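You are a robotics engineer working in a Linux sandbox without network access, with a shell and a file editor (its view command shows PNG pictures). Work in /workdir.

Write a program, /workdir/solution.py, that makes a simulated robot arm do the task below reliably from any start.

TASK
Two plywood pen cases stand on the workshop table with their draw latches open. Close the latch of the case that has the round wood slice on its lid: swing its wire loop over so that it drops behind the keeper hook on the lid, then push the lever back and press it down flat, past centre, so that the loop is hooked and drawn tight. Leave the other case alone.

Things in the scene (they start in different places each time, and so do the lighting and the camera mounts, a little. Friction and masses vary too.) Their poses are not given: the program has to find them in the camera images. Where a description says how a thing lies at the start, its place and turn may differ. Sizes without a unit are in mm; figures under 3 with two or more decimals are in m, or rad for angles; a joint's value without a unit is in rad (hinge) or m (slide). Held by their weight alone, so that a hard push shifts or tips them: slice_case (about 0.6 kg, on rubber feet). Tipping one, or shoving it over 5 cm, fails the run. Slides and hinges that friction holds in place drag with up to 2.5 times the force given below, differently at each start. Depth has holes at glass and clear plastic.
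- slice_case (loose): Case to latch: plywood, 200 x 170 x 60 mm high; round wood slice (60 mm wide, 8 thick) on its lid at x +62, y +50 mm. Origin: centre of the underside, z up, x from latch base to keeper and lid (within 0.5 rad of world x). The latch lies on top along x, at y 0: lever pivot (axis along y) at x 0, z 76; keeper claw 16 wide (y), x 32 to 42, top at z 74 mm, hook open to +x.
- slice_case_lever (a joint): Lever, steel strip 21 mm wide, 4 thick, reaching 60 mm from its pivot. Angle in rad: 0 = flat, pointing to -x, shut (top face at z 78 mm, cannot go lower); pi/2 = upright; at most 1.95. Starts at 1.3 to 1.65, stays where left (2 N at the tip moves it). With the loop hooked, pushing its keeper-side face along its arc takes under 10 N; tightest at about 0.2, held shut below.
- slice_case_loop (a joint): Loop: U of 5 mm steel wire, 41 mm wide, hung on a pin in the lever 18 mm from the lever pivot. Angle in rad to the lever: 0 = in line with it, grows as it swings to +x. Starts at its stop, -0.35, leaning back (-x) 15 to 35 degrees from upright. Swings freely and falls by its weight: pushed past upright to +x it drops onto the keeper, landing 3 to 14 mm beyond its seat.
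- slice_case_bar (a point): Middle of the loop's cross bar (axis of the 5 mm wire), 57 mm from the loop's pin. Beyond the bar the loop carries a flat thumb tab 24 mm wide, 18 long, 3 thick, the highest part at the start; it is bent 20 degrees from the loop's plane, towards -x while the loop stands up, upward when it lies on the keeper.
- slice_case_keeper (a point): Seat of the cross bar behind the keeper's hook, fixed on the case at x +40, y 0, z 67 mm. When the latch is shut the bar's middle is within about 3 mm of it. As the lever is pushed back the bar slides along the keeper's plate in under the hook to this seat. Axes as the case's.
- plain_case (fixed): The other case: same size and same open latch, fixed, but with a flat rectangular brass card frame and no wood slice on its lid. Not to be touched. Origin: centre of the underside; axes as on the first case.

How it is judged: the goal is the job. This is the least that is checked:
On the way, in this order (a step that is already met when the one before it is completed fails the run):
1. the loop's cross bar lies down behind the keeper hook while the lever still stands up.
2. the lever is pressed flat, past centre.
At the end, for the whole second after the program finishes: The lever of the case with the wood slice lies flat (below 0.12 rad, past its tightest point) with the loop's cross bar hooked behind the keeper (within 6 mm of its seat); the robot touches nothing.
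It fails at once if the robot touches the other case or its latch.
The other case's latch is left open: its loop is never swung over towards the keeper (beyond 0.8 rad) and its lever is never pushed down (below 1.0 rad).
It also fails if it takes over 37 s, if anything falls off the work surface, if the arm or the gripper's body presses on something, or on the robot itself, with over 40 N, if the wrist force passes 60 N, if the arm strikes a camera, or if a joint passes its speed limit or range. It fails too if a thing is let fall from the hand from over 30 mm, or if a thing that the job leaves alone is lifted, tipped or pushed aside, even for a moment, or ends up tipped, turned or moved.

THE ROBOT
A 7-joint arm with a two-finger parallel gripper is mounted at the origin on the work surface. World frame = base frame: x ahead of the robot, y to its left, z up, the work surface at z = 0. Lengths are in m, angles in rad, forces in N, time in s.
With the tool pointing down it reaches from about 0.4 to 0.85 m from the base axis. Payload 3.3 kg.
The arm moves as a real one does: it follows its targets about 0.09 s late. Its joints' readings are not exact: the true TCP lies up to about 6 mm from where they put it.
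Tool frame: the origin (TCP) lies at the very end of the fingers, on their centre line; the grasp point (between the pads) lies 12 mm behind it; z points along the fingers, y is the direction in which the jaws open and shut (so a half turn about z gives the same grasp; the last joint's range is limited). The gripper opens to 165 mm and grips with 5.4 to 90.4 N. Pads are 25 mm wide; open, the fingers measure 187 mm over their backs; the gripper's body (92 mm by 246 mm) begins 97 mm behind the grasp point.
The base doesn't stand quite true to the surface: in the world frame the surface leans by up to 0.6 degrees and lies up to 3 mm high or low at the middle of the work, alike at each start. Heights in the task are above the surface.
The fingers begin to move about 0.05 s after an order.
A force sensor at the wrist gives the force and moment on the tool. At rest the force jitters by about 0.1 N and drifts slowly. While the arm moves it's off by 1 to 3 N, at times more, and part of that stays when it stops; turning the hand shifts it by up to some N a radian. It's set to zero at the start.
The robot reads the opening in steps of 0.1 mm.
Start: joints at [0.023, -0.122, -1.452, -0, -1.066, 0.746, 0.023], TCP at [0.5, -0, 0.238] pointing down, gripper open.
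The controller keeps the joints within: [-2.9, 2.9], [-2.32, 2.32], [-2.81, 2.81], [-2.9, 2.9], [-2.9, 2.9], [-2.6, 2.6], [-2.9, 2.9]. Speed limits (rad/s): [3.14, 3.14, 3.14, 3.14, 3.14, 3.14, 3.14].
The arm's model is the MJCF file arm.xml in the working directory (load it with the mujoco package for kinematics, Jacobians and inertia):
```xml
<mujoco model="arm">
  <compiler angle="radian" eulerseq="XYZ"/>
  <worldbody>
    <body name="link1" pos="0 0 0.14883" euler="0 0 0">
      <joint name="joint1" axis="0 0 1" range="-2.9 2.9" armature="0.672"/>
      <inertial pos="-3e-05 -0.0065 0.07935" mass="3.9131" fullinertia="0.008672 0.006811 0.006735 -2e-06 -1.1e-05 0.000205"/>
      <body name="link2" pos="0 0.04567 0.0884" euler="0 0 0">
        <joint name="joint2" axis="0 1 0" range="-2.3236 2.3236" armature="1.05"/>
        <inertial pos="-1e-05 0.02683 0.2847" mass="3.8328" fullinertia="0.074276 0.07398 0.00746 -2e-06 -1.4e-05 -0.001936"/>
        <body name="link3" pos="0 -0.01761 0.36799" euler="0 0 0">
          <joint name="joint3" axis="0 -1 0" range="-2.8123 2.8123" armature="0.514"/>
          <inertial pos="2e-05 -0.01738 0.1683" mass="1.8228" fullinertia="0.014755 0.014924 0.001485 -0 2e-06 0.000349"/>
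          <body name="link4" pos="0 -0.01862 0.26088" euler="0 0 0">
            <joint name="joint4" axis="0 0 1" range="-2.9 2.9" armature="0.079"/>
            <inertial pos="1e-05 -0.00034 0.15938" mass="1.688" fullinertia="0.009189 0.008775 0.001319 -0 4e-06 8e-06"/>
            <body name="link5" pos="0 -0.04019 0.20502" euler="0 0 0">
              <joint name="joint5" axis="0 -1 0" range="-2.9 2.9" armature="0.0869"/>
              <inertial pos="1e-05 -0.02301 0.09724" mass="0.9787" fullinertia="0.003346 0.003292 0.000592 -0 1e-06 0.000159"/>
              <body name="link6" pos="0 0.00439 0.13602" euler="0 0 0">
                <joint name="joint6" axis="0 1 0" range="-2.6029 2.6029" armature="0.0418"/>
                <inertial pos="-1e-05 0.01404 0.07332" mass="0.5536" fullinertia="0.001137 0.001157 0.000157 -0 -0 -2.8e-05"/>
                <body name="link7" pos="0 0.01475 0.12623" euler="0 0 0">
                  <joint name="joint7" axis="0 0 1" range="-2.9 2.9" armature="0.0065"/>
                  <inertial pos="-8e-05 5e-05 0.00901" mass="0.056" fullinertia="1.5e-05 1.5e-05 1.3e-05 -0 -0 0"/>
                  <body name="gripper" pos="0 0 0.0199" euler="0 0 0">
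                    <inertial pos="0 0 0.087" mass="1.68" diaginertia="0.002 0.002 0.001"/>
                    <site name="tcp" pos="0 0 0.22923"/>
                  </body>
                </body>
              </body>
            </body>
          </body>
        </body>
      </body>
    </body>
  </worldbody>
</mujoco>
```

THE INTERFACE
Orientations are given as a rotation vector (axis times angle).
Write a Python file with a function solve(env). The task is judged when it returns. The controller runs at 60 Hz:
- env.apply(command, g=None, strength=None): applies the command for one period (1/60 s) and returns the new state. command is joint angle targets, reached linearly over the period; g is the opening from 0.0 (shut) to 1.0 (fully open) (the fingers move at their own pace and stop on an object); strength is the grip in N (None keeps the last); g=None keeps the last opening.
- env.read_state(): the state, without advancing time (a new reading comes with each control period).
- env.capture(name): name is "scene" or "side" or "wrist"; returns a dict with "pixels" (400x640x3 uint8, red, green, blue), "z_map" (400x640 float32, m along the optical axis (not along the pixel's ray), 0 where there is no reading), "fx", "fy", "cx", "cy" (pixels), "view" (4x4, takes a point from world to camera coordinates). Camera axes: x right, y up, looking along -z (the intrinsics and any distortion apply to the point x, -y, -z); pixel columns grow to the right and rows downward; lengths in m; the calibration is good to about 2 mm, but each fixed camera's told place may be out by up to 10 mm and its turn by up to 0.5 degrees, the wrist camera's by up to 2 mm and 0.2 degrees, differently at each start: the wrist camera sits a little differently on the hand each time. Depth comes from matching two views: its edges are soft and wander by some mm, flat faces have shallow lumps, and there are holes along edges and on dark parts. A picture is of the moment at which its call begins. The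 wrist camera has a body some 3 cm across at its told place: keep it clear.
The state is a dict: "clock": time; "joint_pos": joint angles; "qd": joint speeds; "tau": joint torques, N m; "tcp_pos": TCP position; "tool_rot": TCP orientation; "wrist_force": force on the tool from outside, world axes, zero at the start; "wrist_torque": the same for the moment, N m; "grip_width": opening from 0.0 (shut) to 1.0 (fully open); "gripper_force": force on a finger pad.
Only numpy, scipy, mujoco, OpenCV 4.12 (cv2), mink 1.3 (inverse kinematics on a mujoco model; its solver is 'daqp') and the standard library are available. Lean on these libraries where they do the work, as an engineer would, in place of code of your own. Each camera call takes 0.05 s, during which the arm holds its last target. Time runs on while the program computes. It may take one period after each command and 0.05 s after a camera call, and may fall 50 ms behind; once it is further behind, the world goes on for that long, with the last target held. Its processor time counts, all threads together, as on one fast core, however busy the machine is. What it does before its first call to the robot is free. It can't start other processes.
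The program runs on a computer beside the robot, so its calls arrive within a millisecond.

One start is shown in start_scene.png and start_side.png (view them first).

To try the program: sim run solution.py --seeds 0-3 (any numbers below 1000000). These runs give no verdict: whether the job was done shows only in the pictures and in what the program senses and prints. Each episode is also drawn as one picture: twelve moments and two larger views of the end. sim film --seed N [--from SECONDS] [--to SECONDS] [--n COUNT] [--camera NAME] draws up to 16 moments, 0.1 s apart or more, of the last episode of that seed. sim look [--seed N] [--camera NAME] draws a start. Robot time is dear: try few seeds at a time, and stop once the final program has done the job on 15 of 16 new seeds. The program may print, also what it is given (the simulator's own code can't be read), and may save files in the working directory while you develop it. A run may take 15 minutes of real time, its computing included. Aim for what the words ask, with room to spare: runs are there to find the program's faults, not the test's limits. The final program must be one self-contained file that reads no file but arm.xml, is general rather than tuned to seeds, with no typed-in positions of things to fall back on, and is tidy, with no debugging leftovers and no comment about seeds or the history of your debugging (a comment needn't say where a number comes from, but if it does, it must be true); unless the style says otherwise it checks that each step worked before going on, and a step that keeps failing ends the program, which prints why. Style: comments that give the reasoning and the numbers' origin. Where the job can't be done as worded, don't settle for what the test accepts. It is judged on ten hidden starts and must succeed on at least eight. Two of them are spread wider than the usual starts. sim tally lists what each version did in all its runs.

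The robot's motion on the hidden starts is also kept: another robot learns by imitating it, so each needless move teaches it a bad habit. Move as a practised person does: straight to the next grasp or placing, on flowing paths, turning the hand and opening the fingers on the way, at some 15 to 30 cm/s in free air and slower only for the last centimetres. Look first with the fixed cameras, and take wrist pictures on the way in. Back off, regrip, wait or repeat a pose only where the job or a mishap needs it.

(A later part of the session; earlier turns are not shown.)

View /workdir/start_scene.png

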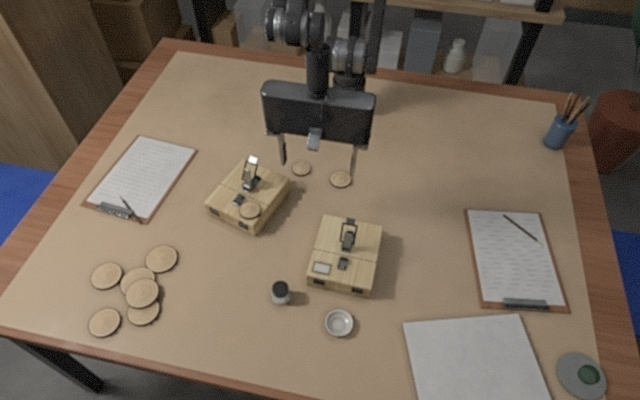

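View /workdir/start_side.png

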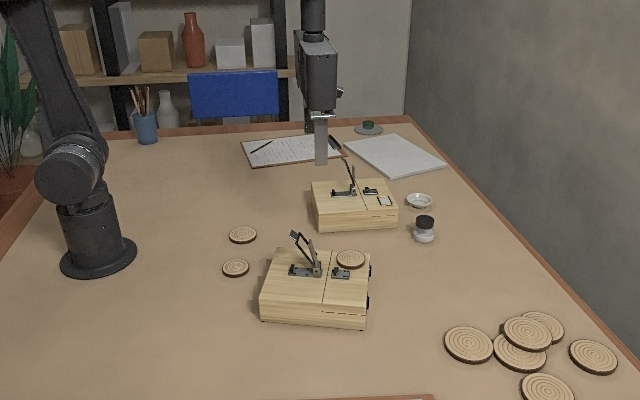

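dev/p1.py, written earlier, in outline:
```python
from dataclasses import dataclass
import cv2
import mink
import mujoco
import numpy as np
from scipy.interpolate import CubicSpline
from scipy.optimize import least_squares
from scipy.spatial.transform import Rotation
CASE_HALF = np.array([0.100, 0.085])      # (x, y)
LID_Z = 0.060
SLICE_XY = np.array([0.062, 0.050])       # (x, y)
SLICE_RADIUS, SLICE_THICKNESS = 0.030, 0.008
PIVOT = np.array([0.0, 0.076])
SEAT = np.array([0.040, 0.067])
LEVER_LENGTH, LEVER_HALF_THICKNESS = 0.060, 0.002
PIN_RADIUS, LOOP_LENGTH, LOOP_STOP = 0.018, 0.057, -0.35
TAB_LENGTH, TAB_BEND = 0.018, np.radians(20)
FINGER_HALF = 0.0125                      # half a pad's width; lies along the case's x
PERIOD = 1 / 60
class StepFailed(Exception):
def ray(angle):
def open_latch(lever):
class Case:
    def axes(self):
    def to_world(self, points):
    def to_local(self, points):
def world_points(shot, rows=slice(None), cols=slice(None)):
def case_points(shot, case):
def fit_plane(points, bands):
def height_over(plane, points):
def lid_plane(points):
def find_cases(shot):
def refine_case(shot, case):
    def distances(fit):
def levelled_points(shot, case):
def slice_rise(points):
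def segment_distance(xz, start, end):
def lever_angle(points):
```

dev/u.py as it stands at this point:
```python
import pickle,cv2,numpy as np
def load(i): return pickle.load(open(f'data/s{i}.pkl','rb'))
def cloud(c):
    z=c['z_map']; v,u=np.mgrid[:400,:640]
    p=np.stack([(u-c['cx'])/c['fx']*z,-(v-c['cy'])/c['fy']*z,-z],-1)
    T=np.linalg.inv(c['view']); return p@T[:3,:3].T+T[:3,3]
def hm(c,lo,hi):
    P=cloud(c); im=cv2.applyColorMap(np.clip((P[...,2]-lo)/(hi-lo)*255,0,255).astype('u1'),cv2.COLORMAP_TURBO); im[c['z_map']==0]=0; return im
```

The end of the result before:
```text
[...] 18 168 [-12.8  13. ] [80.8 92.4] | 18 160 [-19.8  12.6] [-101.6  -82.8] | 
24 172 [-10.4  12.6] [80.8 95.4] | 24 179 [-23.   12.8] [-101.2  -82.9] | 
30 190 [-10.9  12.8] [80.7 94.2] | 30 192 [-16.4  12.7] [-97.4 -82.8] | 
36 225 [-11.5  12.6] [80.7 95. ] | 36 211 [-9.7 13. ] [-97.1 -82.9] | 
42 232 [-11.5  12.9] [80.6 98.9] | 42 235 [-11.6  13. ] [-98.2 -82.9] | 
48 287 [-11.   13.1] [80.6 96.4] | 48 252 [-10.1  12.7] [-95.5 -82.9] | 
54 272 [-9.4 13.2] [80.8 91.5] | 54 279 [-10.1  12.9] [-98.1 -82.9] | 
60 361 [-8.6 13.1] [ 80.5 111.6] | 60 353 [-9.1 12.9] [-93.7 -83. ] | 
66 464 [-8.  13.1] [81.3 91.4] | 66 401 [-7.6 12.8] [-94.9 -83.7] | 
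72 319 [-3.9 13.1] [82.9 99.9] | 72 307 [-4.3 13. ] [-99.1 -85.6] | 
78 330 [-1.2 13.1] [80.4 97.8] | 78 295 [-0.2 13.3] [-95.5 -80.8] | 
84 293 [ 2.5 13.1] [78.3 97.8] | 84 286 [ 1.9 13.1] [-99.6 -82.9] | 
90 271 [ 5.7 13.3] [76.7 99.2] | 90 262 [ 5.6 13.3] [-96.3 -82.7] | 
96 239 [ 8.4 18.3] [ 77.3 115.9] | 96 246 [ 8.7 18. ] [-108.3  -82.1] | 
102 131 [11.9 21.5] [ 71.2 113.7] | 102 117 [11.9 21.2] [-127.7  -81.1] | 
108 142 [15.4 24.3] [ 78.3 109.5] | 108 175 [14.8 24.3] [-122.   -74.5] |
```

```bash
cd /workdir; cat > dev/p2.py <<'E'


# ------------------------------------------------------------------------ motion

FREE_SPEED = 0.25
ACCELERATION = 0.8


class Arm:
    """Streams poses (x, y, z, yaw) of the fingertip, fingers down and shut, through IK."""

    def __init__(self, env):
        self.env = env
        model = mujoco.MjModel.from_xml_path("arm.xml")
        self.config = mink.Configuration(model)
        self.tip_task = mink.FrameTask("tcp", "site", position_cost=1.0, orientation_cost=0.5)
        self.limits = [mink.ConfigurationLimit(model)]
        self.state = env.read_state()
        self.config.update(self.state["joint_pos"])
        self.pose = np.append(self.state["tcp_pos"], 0.0)
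        self.velocity = np.zeros(4)

    def step(self, pose):
        down = Rotation.from_euler("yz", (np.pi, pose[3])).as_matrix()
        self.tip_task.set_target(
            mink.SE3.from_rotation_and_translation(mink.SO3.from_matrix(down), pose[:3]))
        for _ in range(2):
            rates = mink.solve_ik(self.config, [self.tip_task], PERIOD, "daqp",
                                  damping=1e-5, limits=self.limits)
            self.config.integrate_inplace(rates, PERIOD)
        self.state = self.env.apply(self.config.q, g=0.0, strength=20.0)
        self.velocity, self.pose = (pose - self.pose) / PERIOD, pose

    def plan(self, case, waypoints, end_speed=0.0):
        knots = np.array([self.pose] + [(*case.to_world((x, 0.0, z)), case.yaw) for x, z, _ in waypoints])
        chord = np.append(0, np.cumsum(np.linalg.norm(np.diff(knots[:, :3], axis=0), axis=1)))
        speed_now = np.linalg.norm(self.velocity[:3])
        start = (1, self.velocity / speed_now) if speed_now > 0.03 else "natural"
        curve = CubicSpline(chord, knots, bc_type=(start, "natural"))
        u = np.linspace(0, chord[-1], 300)
        tangent, bend = curve(u, 1)[:, :3], curve(u, 2)[:, :3]
        curvature = np.linalg.norm(np.cross(tangent, bend), axis=1) / np.linalg.norm(tangent, axis=1) ** 3
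        speed = np.array([w[2] for w in waypoints])[np.searchsorted(chord[1:-1], u)]
        speed = np.minimum(speed, np.sqrt(ACCELERATION / (curvature + 1e-6)))
        speed[0], speed[-1] = speed_now, end_speed
        lengths = np.linalg.norm(np.diff(curve(u)[:, :3], axis=0), axis=1)
        for i, length in enumerate(lengths):
            speed[i + 1] = min(speed[i + 1], (speed[i] ** 2 + 2 * ACCELERATION * length) ** 0.5)
        for i, length in reversed(list(enumerate(lengths))):
            speed[i] = min(speed[i], (speed[i + 1] ** 2 + 2 * ACCELERATION * length) ** 0.5)
        times = np.append(0, np.cumsum(2 * lengths / (speed[1:] + speed[:-1])))
        ticks = np.linspace(0, times[-1], int(np.ceil(times[-1] / PERIOD)) + 1)[1:]
        return curve(np.interp(ticks, times, u))

    def move(self, case, waypoints, end_speed=0.0):
        for pose in self.plan(case, waypoints, end_speed):
            self.step(pose)


def on_lever(angle, radius):
    edge = PIVOT + radius * ray(angle) + LEVER_HALF_THICKNESS * ray(angle + np.pi / 2)
    return edge + (FINGER_HALF, 0)


def solve(env):
    arm = Arm(env)
    shots=[env.capture("scene"),env.capture("side")]
    best=[]
    for c in find_cases(shots[0]):
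        r=refine_case(shots[0],c); p=levelled_points(shots[0],r)
        best.append((slice_rise(p),r,lever_angle(p)))
    _,case,lever=max(best,key=lambda b:b[0])
    tab=open_latch(lever)[3]
    arm.move(case,[(tab[0]-0.055,0.2,FREE_SPEED)],0.05)
    shot=env.capture("wrist")
    c0=case; case=refine_case(shot,case); l0=lever; lever=lever_angle(levelled_points(shot,case))
    print(c0,l0,case,lever); env.note(case=(case.origin,case.yaw),lever=lever)
    tip,pin,bar,tab=open_latch(lever)
    z0=tab[1]-0.010; over=0.146
    way=[(tab[0]-FINGER_HALF-0.022,z0+0.012,0.15),(tab[0]-FINGER_HALF-0.004,z0,0.15),(-0.015,over+0.004,0.1),(0.008,over+0.003,0.1),
       (max(tip[0],0)+FINGER_HALF+0.010,0.140,0.1),(*on_lever(lever+0.12,0.053),0.08)]
    arm.move(case,way,0.04)
    env.capture("wrist")
    n=8
    way=[(*on_lever(a,r),0.06) for a,r in zip(np.linspace(lever-0.05,0.12,n),np.linspace(0.053,0.048,n))]
    way+=[(*on_lever(-0.1,0.048),0.015)]
    f0=arm.state['wrist_force']
    for pose in arm.plan(case,way):
        arm.step(pose)
        if arm.state['wrist_force'][2]-f0[2]>14: break
    x,_,z=case.to_local(arm.pose[:3]); arm.velocity*=0
    arm.move(case,[(x-0.002,z+0.02,0.2),(x-0.06,z+0.09,0.2)])
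    for n in("wrist","side","scene"): env.capture(n)
E
cat > dev/log.py <<'E'

_solve=solve
def solve(env):
    import pickle,os
    L={'st':[],'shots':[],'cmd':[]}
    class E:
        def apply(s,q,**k):
            st=env.apply(q,**k); L['st'].append(st); L['cmd'].append(np.array(q)); return st
        def read_state(s): return env.read_state()
        def capture(s,n):
            c=env.capture(n); L['shots'].append((n,len(L['st']),c)); return c
        def note(s,**k): L.update(k)
    try: _solve(E())
    finally:
        k=len([f for f in os.listdir('data') if f.startswith('r')]); pickle.dump(L,open(f'data/r{k}.pkl','wb')); print('log',k)
E
cat > dev/show.py <<'E'
import sys,pickle
from p1 import *
from u import hm
np.set_printoptions(precision=1,suppress=True,linewidth=200)
L=pickle.load(open(f'data/r{sys.argv[1]}.pkl','rb')); c=Case(*L['case'])
m=mujoco.MjModel.from_xml_path('arm.xml');d=mujoco.MjData(m)
for i,(s,q) in enumerate(zip(L['st'],L['cmd'])):
    if i%int(sys.argv[2]): continue
    d.qpos[:]=q;mujoco.mj_kinematics(m,d); p=c.to_local(s['tcp_pos'])
    e=p[::2]-PIVOT-(FINGER_HALF,0)
    print(i,'%.2f'%s['clock'],'cmd',c.to_local(d.site_xpos[0])*1e3,'tcp',p*1e3,'ang %.2f'%(np.arctan2(e[1],-e[0])-.04),'F',s['wrist_force']@c.axes,'g %.2f'%s['grip_width'])
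print([(n,i) for n,i,_ in L['shots']], np.round(L['st'][-1]['joint_pos'],2).tolist())
W=[s for n,i,s in L['shots'] if n=='wrist']
cv2.imwrite('pics/w.png',np.vstack([np.hstack([s['pixels'][...,::-1] for s in W]),np.hstack([hm(s,.05,.09) for s in W])]))
E
cat dev/p1.py dev/p2.py dev/log.py > dev/try.py; sim run dev/try.py --seeds 1; python dev/show.py 0 4
```

```text
seed 1: ran (7.23 s)
  peaks (forces smoothed over 0.04 s; joint_speed as a share of its limit): {'wrist_N': 16.53, 'joint_speed': 0.32}
  printed:
    Case(origin=array([ 0.44261721, -0.15260361, -0.00250648]), yaw=np.float64(0.4577232679279175)) 1.2600000000000002 Case(origin=array([ 4.25956744e-01, -1.54711891e-01,  1.00717661e-04]), yaw=np.float64(0.4475875034496959)) 1.3400000000000003
    log 0
seed 1 drawn, picture: /workdir/pics/film_15_1.png
1 run
0 0.12 cmd [131.7 107.1 237.1] tcp [132.  107.2 237.2] ang 2.17 F [ 0.1 -0.  -0. ] g 1.00
4 0.18 cmd [129.6 106.  236.7] tcp [132.2 107.  237.3] ang 2.17 F [0.5 0.3 0.3] g 0.98
8 0.25 cmd [124.2 103.4 235.8] tcp [132.2 106.4 237.2] ang 2.17 F [ 0.6  0.1 -0. ] g 0.90
12 0.32 cmd [115.8  99.1 234.3] tcp [127.9 104.3 236.4] ang 2.15 F [0.9 0.3 0.9] g 0.80
16 0.38 cmd [104.4  93.4 232.3] tcp [119.9 100.5 235. ] ang 2.12 F [0.6 0.5 0.2] g 0.69
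20 0.45 cmd [ 90.2  86.3 229.8] tcp [109.2  95.  233.2] ang 2.08 F [1.  0.9 0.3] g 0.59
24 0.52 cmd [ 75.7  79.  227.3] tcp [ 95.7  88.3 231. ] ang 2.02 F [0.4 1.2 0.7] g 0.48
28 0.58 cmd [ 61.1  71.7 224.7] tcp [ 81.   81.1 228.6] ang 1.95 F [1.3 1.3 0.5] g 0.37
32 0.65 cmd [ 46.6  64.4 222.2] tcp [ 65.5  74.1 226.2] ang 1.87 F [ 0.5  0.1 -0.8] g 0.27
36 0.72 cmd [ 32.1  57.2 219.6] tcp [ 50.4  67.  223.7] ang 1.78 F [ 0.6  0.  -1. ] g 0.16
40 0.78 cmd [ 17.5  49.9 217.1] tcp [ 36.   59.5 221.2] ang 1.69 F [ 0.5  0.2 -0.6] g 0.06
44 0.85 cmd [  3.   42.6 214.5] tcp [ 21.4  52.1 218.7] ang 1.59 F [-0.2  0.1 -0.4] g 0.01
48 0.92 cmd [-11.5  35.3 212. ] tcp [  6.9  44.8 216.1] ang 1.49 F [-0.1  0.6 -0.4] g 0.00
52 0.98 cmd [-26.1  28.  209.4] tcp [ -7.7  37.5 213.6] ang 1.39 F [ 0.7 -0.2  0. ] g 0.00
56 1.05 cmd [-40.6  20.7 206.9] tcp [-22.2  30.1 211.1] ang 1.28 F [-0.3  0.4  0.8] g 0.00
60 1.12 cmd [-55.1  13.5 204.3] tcp [-36.7  22.8 208.6] ang 1.18 F [-0.2  0.3 -0.3] g 0.00
64 1.18 cmd [-69.2   6.4 201.9] tcp [-51.3  15.5 206. ] ang 1.07 F [-0.4  0.5 -0.5] g 0.00
68 1.25 cmd [-80.5   0.7 199.9] tcp [-65.7   8.2 203.6] ang 0.98 F [0.4 0.4 0. ] g 0.00
72 1.32 cmd [-88.8  -3.4 198.4] tcp [-79.1   1.3 201.5] ang 0.90 F [-1.5 -1.   0.7] g 0.00
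76 1.38 cmd [-94.   -6.  197.5] tcp [-87.7  -2.8 199.9] ang 0.85 F [0.6 0.2 0.1] g 0.00
80 1.50 cmd [-97.8  -7.8 196.2] tcp [-95.5  -6.7 198.4] ang 0.81 F [0.7 0.4 0.2] g 0.00
84 1.57 cmd [-100.3   -8.6  192.4] tcp [-97.5  -8.  197.2] ang 0.79 F [0.9 0.4 0.7] g 0.00
88 1.63 cmd [-100.3   -7.8  185.2] tcp [-100.1   -8.9  193.7] ang 0.77 F [0.6 0.6 1. ] g 0.00
92 1.70 cmd [-97.6  -5.6 176. ] tcp [-101.4   -8.   187.2] ang 0.73 F [-2.  -0.5  1. ] g 0.00
96 1.77 cmd [-93.4  -3.2 167.3] tcp [-99.4  -5.9 178.3] ang 0.70 F [-0.8  0.4  0.3] g 0.00
100 1.83 cmd [-88.3  -1.1 159. ] tcp [-95.5  -3.6 169.3] ang 0.67 F [0.1 0.4 0.4] g 0.00
104 1.90 cmd [-82.    0.4 151.4] tcp [-90.3  -1.4 161.3] ang 0.65 F [0.3 0.6 0.6] g 0.00
108 1.97 cmd [-74.2   0.5 145.2] tcp [-84.    0.2 153.7] ang 0.64 F [ 0.1  1.4 -0. ] g 0.00
112 2.03 cmd [-66.3  -0.  141.9] tcp [-76.4   0.7 147.2] ang 0.64 F [ 0.2  0.9 -0.9] g 0.00
116 2.10 cmd [-59.7  -0.3 141.1] tcp [-68.1   0.4 142.3] ang 0.65 F [ 0.8  0.3 -1. ] g 0.00
120 2.17 cmd [-53.   -0.5 141.3] tcp [-61.2   0.9 139.7] ang 0.67 F [ 1.6  0.7 -0.1] g 0.00
124 2.23 cmd [-46.5  -0.5 142.3] tcp [-55.5   1.2 139.5] ang 0.71 F [ 0.8  0.7 -0.2] g 0.00
128 2.30 cmd [-40.   -0.4 143.7] tcp [-48.6   0.3 140.7] ang 0.77 F [1.  0.5 0.3] g 0.00
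132 2.37 cmd [-33.5  -0.3 145.4] tcp [-41.7  -0.1 142.5] ang 0.85 F [0.6 0.3 0.3] g 0.00
136 2.43 cmd [-27.1  -0.2 147.1] tcp [-35.   -0.2 144.5] ang 0.92 F [-0.3 -0.   0.1] g 0.00
140 2.50 cmd [-20.6  -0.1 148.8] tcp [-28.4  -0.2 146.4] ang 1.00 F [ 0.7  0.4 -0.1] g 0.00
144 2.57 cmd [-14.1   0.  150.2] tcp [-21.9  -0.1 148.2] ang 1.09 F [ 0.5  0.4 -0.5] g 0.00
148 2.63 cmd [ -7.5   0.  150.9] tcp [-15.3  -0.1 149.8] ang 1.17 F [0.4 0.3 0.4] g 0.00
152 2.70 cmd [ -0.9   0.  150.8] tcp [ -8.7  -0.1 150.7] ang 1.25 F [ 0.2 -0.1  0.7] g 0.00
156 2.77 cmd [  5.7   0.  149.6] tcp [ -2.   -0.1 150.9] ang 1.34 F [0.1 0.5 0.7] g 0.00
160 2.83 cmd [ 12.   -0.  147.6] tcp [  4.6  -0.1 149.9] ang 1.42 F [0.5 0.1 0.5] g 0.00
164 2.90 cmd [ 18.   -0.  144.8] tcp [ 10.9  -0.1 148.1] ang 1.51 F [0.4 0.5 0.4] g 0.00
168 2.97 cmd [ 22.1  -0.  141.1] tcp [ 16.7   0.2 145.3] ang 1.59 F [0.3 0.4 0.6] g 0.00
172 3.03 cmd [ 21.9   0.  137.8] tcp [ 22.    0.4 141.9] ang 1.67 F [ 1.   0.  -1.5] g 0.00
176 3.10 cmd [ 18.2   0.  134.3] tcp [ 25.3  -0.3 139.9] ang 1.73 F [ 1.2 -1.3  1.1] g 0.00
180 3.17 cmd [ 13.6   0.  131.5] tcp [ 22.5  -0.  136.1] ang 1.69 F [ 1.   0.6 -0.2] g 0.00
184 3.23 cmd [  9.3   0.  129.3] tcp [ 17.7   0.1 132.5] ang 1.62 F [ 1.2  0.2 -0.8] g 0.00
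188 3.35 cmd [  5.9  -0.  128. ] tcp [  8.3   0.5 129. ] ang 1.45 F [-0.7  0.9 -0.4] g 0.00
192 3.42 cmd [  1.9  -0.  127.7] tcp [  6.1  -0.9 128.2] ang 1.41 F [ 0.9 -0.1  0.2] g 0.00
196 3.48 cmd [ -2.   0. 127.] tcp [  3.6  -1.5 127.8] ang 1.36 F [ 1.6 -0.2 -0. ] g 0.00
200 3.55 cmd [ -5.7   0.  125.5] tcp [  0.6  -1.4 127.5] ang 1.30 F [ 3.1  0.  -0. ] g 0.00
204 3.62 cmd [ -9.2  -0.  123.5] tcp [ -1.9  -1.3 126.7] ang 1.25 F [ 3.5 -0.8  1.5] g 0.00
208 3.68 cmd [-12.6  -0.  121.4] tcp [ -6.1  -1.1 125. ] ang 1.17 F [ 2.  -1.   2.9] g 0.00
212 3.75 cmd [-15.8   0.  119.1] tcp [-10.1  -1.  123. ] ang 1.08 F [ 2.6 -1.4  3.8] g 0.00
216 3.82 cmd [-18.9   0.  116.6] tcp [-14.3  -1.  120.6] ang 0.99 F [ 1.9 -1.1  3.7] g 0.00
220 3.88 cmd [-21.7   0.  113.7] tcp [-18.6  -1.1 117.7] ang 0.89 F [ 1.5 -0.5  2.9] g 0.00
224 3.95 cmd [-24.3  -0.  110.7] tcp [-22.   -1.  114.6] ang 0.80 F [ 0.4 -0.9  2.8] g 0.00
228 4.02 cmd [-26.7  -0.  107.5] tcp [-24.9  -0.9 111.6] ang 0.72 F [ 0.1 -1.1  4. ] g 0.00
232 4.08 cmd [-28.8   0.  104.1] tcp [-27.4  -0.8 108.4] ang 0.64 F [-0.  -1.7  4.5] g 0.00
236 4.15 cmd [-30.6   0.  100.5] tcp [-29.8  -0.7 105. ] ang 0.56 F [ 0.2 -2.1  4.6] g 0.00
240 4.22 cmd [-32.1  -0.   96.8] tcp [-31.9  -0.7 101.4] ang 0.48 F [-0.2 -2.   4.3] g 0.00
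244 4.28 cmd [-33.3   0.   93. ] tcp [-33.8  -0.7  97.6] ang 0.40 F [-0.2 -1.4  4. ] g 0.00
248 4.35 cmd [-34.2   0.   89.2] tcp [-35.3  -0.7  93.7] ang 0.32 F [-1.  -1.8  4.1] g 0.00
252 4.42 cmd [-34.8   0.   85.2] tcp [-36.1  -0.4  89.8] ang 0.24 F [-1.2 -1.8  3.5] g 0.00
256 4.48 cmd [-34.9   0.   83.4] tcp [-36.4   0.1  86.2] ang 0.17 F [-1.2 -1.4  2.4] g 0.00
260 4.55 cmd [-35.   -0.   82.4] tcp [-36.3   0.4  84.1] ang 0.12 F [-0.7 -1.3  2.2] g 0.00
264 4.62 cmd [-35.1  -0.   81.4] tcp [-36.2   0.7  83. ] ang 0.10 F [-0.9 -1.3  2.5] g 0.00
268 4.68 cmd [-35.2  -0.   80.4] tcp [-36.2   0.8  82.1] ang 0.08 F [-0.9 -1.3  2.4] g 0.00
272 4.75 cmd [-35.2  -0.   79.4] tcp [-36.1   0.9  81.1] ang 0.06 F [-1.  -0.9  2.5] g 0.00
276 4.82 cmd [-35.3  -0.   78.4] tcp [-36.1   0.9  79.9] ang 0.04 F [-1.2 -0.6  2.2] g 0.00
280 4.88 cmd [-35.3  -0.   77.4] tcp [-36.2   0.9  79. ] ang 0.02 F [-2.2 -0.1  8.8] g 0.00
284 4.95 cmd [-35.4  -0.   76.4] tcp [-36.2   0.9  78.8] ang 0.02 F [-2.9  1.  13. ] g 0.00
288 5.02 cmd [-35.4   0.   77.2] tcp [-36.2   0.9  78.7] ang 0.02 F [-3.3  1.8 16.6] g 0.00
292 5.08 cmd [-35.7   0.   81.6] tcp [-36.2   0.9  78.7] ang 0.02 F [-3.   2.1 16.1] g 0.00
296 5.15 cmd [-36.3   0.   89.5] tcp [-35.9   1.2  79.5] ang 0.03 F [-1.3 -1.9 -1.3] g 0.00
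300 5.22 cmd [-38.5   0.  100.8] tcp [-34.5   2.9  84.2] ang 0.13 F [ 1.1  0.6 -2.5] g 0.00
304 5.28 cmd [-43.5   0.  113.1] tcp [-35.7   3.2  94.5] ang 0.33 F [ 0.4 -0.3 -1.6] g 0.00
308 5.35 cmd [-50.5   0.  124.4] tcp [-39.9   2.4 107.5] ang 0.50 F [ 1.  -0.3  0.2] g 0.00
312 5.42 cmd [-59.1   0.  134.6] tcp [-46.8   1.3 120.1] ang 0.60 F [ 1.1 -0.1 -0.4] g 0.00
316 5.48 cmd [-68.5   0.  143.9] tcp [-55.6   0.7 131.4] ang 0.64 F [1.  0.4 0.5] g 0.00
320 5.55 cmd [-78.5   0.  152.6] tcp [-65.4   0.3 141.5] ang 0.66 F [ 1.3 -0.3  0.7] g 0.00
324 5.62 cmd [-86.7   0.  159.3] tcp [-75.8   0.3 150.5] ang 0.66 F [0.6 0.7 0.5] g 0.00
328 5.68 cmd [-92.2   0.  163.7] tcp [-86.3   0.6 157.9] ang 0.65 F [-0.3  1.6  0.2] g 0.00
332 5.75 cmd [-95.    0.  165.9] tcp [-93.4  -0.7 163. ] ang 0.65 F [-1.1  0.1  0.7] g 0.00
[('scene', 0), ('side', 0), ('wrist', 78), ('wrist', 186), ('wrist', 335), ('side', 335), ('scene', 335)] [-0.49, -0.4, -1.8, -0.0, -1.15, 0.59, -0.93]
```

View /workdir/pics/film_15_1.png

View /workdir/pics/w.png

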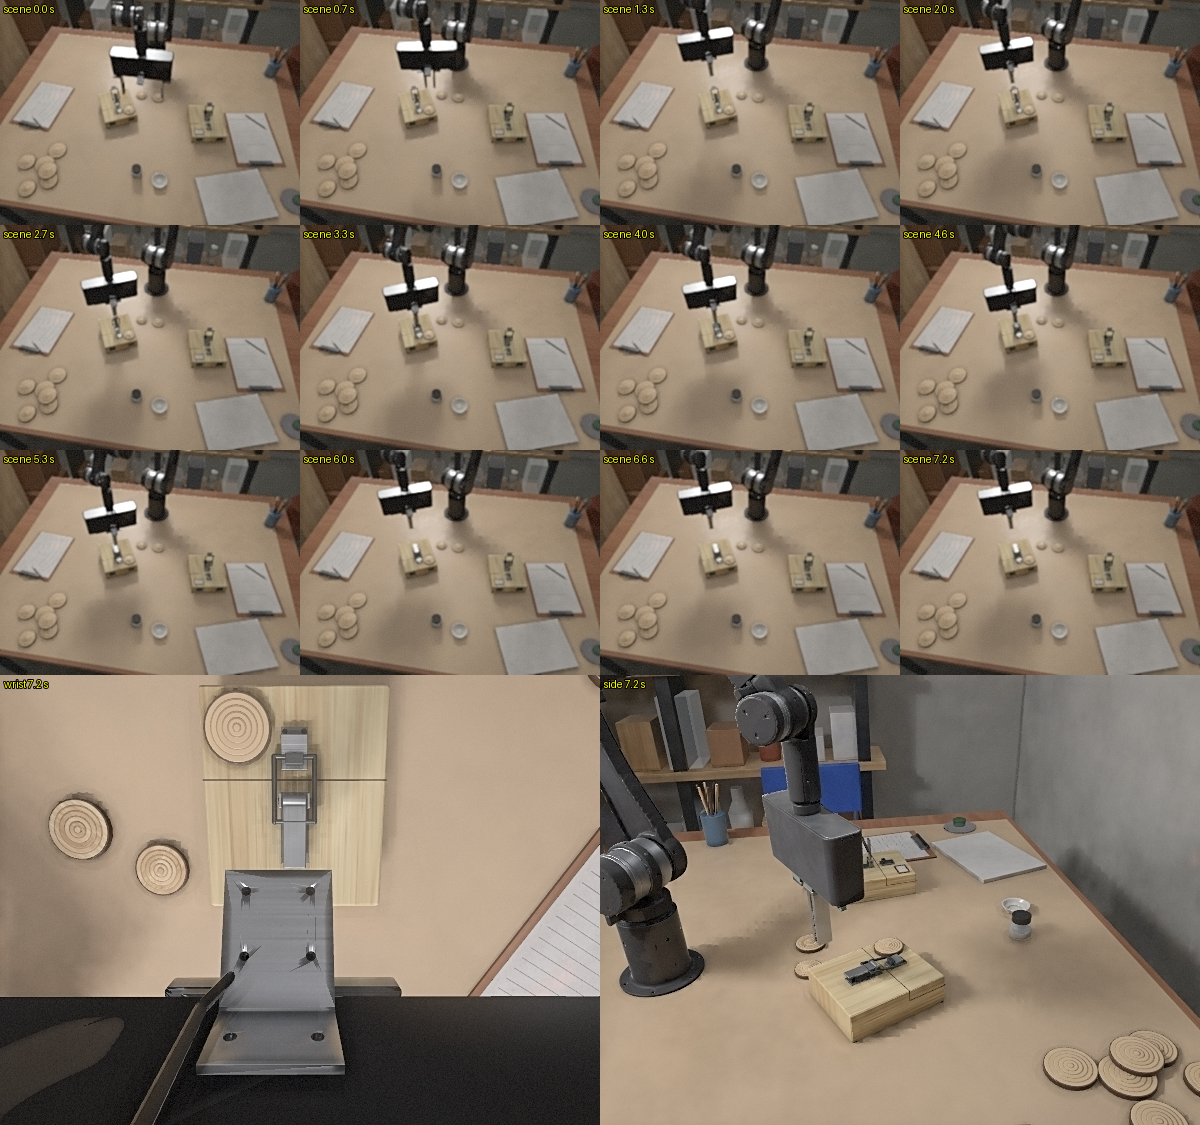

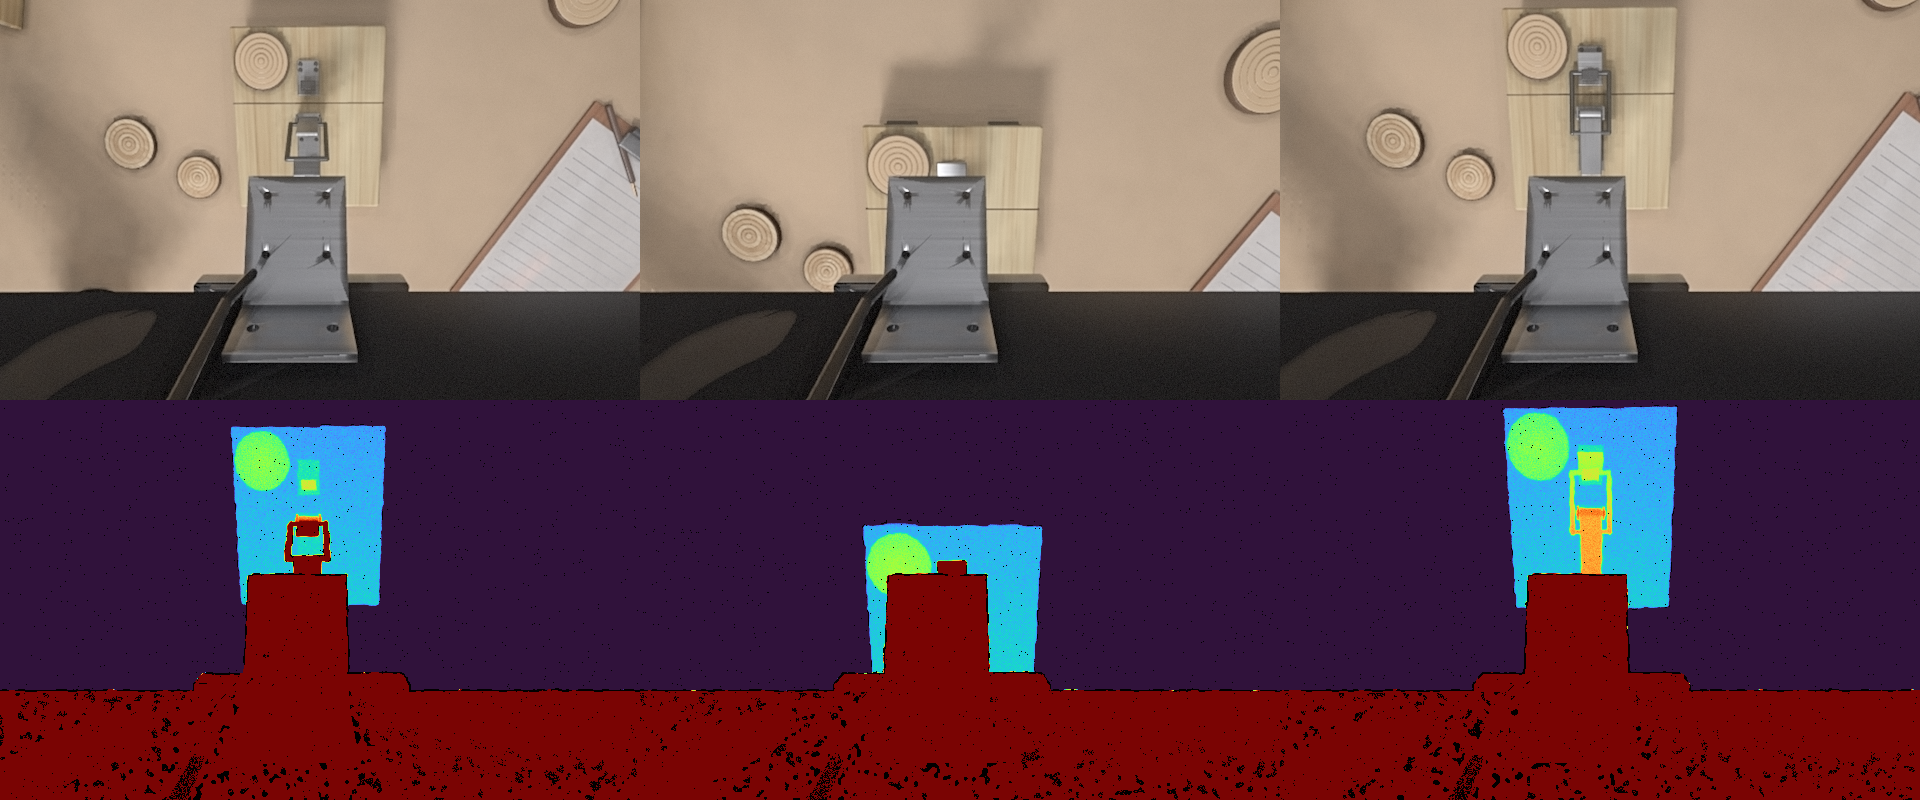

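```bash
cd /workdir; sim film --seed 1 --from 2.4 --to 3.9 --n 16 --camera side; cat > dev/t2.py <<'E'
import pickle,sys
from p1 import *
np.set_printoptions(precision=1,suppress=True,linewidth=220)
L=pickle.load(open(f'data/r{sys.argv[1]}.pkl','rb')); c=Case(*L['case'])
for n,i,s in L['shots']:
    if n!='wrist': continue
    r=refine_case(s,c); print(i,c.to_local(r.origin)*1e3,round(r.yaw-c.yaw,3))
    p=levelled_points(s,r)*1e3; p=p[p[:,2]<180]
    for lo,hi in((0,7),(14,22)):
      q=p[(abs(p[:,1])<hi)&(abs(p[:,1])>=lo)&((p[:,1]<0)|(lo==0))]
      print('  ',' '.join('%d:%.0f'%(x,np.percentile(q[abs(q[:,0]-x)<1,2],80)) for x in range(-66,84,2) if (abs(q[:,0]-x)<1).sum()>2))
E
python dev/t2.py 0; cp $(ls -t pics/*.png|head -1) pics/last.png
```

View /workdir/pics/last.png

```text
picture: /workdir/pics/part_0_1.png
78 [-0.  0.  0.] 0.0
   -48:151 -46:149 -44:148 -42:147 -40:145 -38:143 -36:142 -34:133 -32:62 -30:62 -28:62 -26:63 -24:62 -22:62 -20:63 -18:64 -16:127 -14:134 -12:133 -10:127 -8:118 -6:110 -4:102 -2:96 0:86 2:80 4:79 6:64 8:63 10:60 12:60 14:60 16:60 18:60 20:60 22:60 24:60 26:60 28:64 30:65 32:71 34:74 36:74 38:74 40:74 42:72 44:68 46:65 48:64 50:65 52:65 54:65 56:64 58:65 60:65 62:64 64:64 66:61 68:60 70:60 72:61 74:60 76:61 78:61 80:60 82:60
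   -60:62 -58:60 -56:60 -54:60 -52:60 -50:61 -48:60 -46:66 -44:80 -38:140 -36:143 -34:140 -32:138 -30:135 -28:133 -26:130 -24:128 -22:124 -20:121 -18:118 -16:114 -14:112 -12:107 -10:105 -8:103 -6:99 -4:98 -2:95 0:75 2:62 4:60 6:61 8:60 10:61 12:61 14:60 16:60 18:61 20:61 22:60 24:60 26:60 28:60 30:61 32:60 34:61 36:60 38:60 40:61 42:60 44:60 46:60 48:60 50:61 52:60 54:61 56:60 58:60 60:60 62:60 64:60 66:60 68:60 70:60 72:61 74:61 76:60 78:60 80:60 82:60
186 [ 1.  -0.7  1. ] 0.001
   58:102 60:103 62:128 64:105 66:105 68:104 70:60 72:60 74:60 76:61 78:60 80:60 82:60
   54:61 56:61 58:62 60:61 62:61 64:60 66:61 68:61 70:60 72:61 74:60 76:60 78:61 80:60 82:60
335 [ 0.2  0.  -0.2] 0.001
   -58:79 -56:78 -54:78 -52:78 -50:78 -48:78 -46:78 -44:79 -42:78 -40:78 -38:78 -36:78 -34:78 -32:78 -30:78 -28:78 -26:78 -24:78 -22:78 -20:79 -18:78 -16:78 -14:78 -12:79 -10:78 -8:79 -6:79 -4:79 -2:80 0:81 2:81 4:80 6:65 8:62 10:61 12:60 14:60 16:61 18:61 20:61 22:61 24:60 26:61 28:64 30:65 32:73 34:74 36:74 38:74 40:74 42:72 44:71 46:72 48:72 50:73 52:73 54:73 56:72 58:66 60:65 62:65 64:64 66:61 68:61 70:60 72:60 74:60 76:61 78:61 80:61 82:61
   -60:60 -58:60 -56:61 -54:61 -52:60 -50:60 -48:61 -46:61 -44:61 -42:61 -40:60 -38:61 -36:60 -34:61 -32:60 -30:60 -28:60 -26:61 -24:61 -22:61 -20:73 -18:78 -16:78 -14:77 -12:77 -10:77 -8:78 -6:76 -4:76 -2:76 0:76 2:75 4:75 6:75 8:74 10:74 12:74 14:74 16:74 18:72 20:72 22:73 24:72 26:72 28:72 30:71 32:71 34:71 36:70 38:71 40:68 42:62 44:60 46:61 48:61 50:60 52:60 54:60 56:61 58:61 60:61 62:61 64:60 66:60 68:60 70:60 72:60 74:60 76:60 78:60 80:61 82:61
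```

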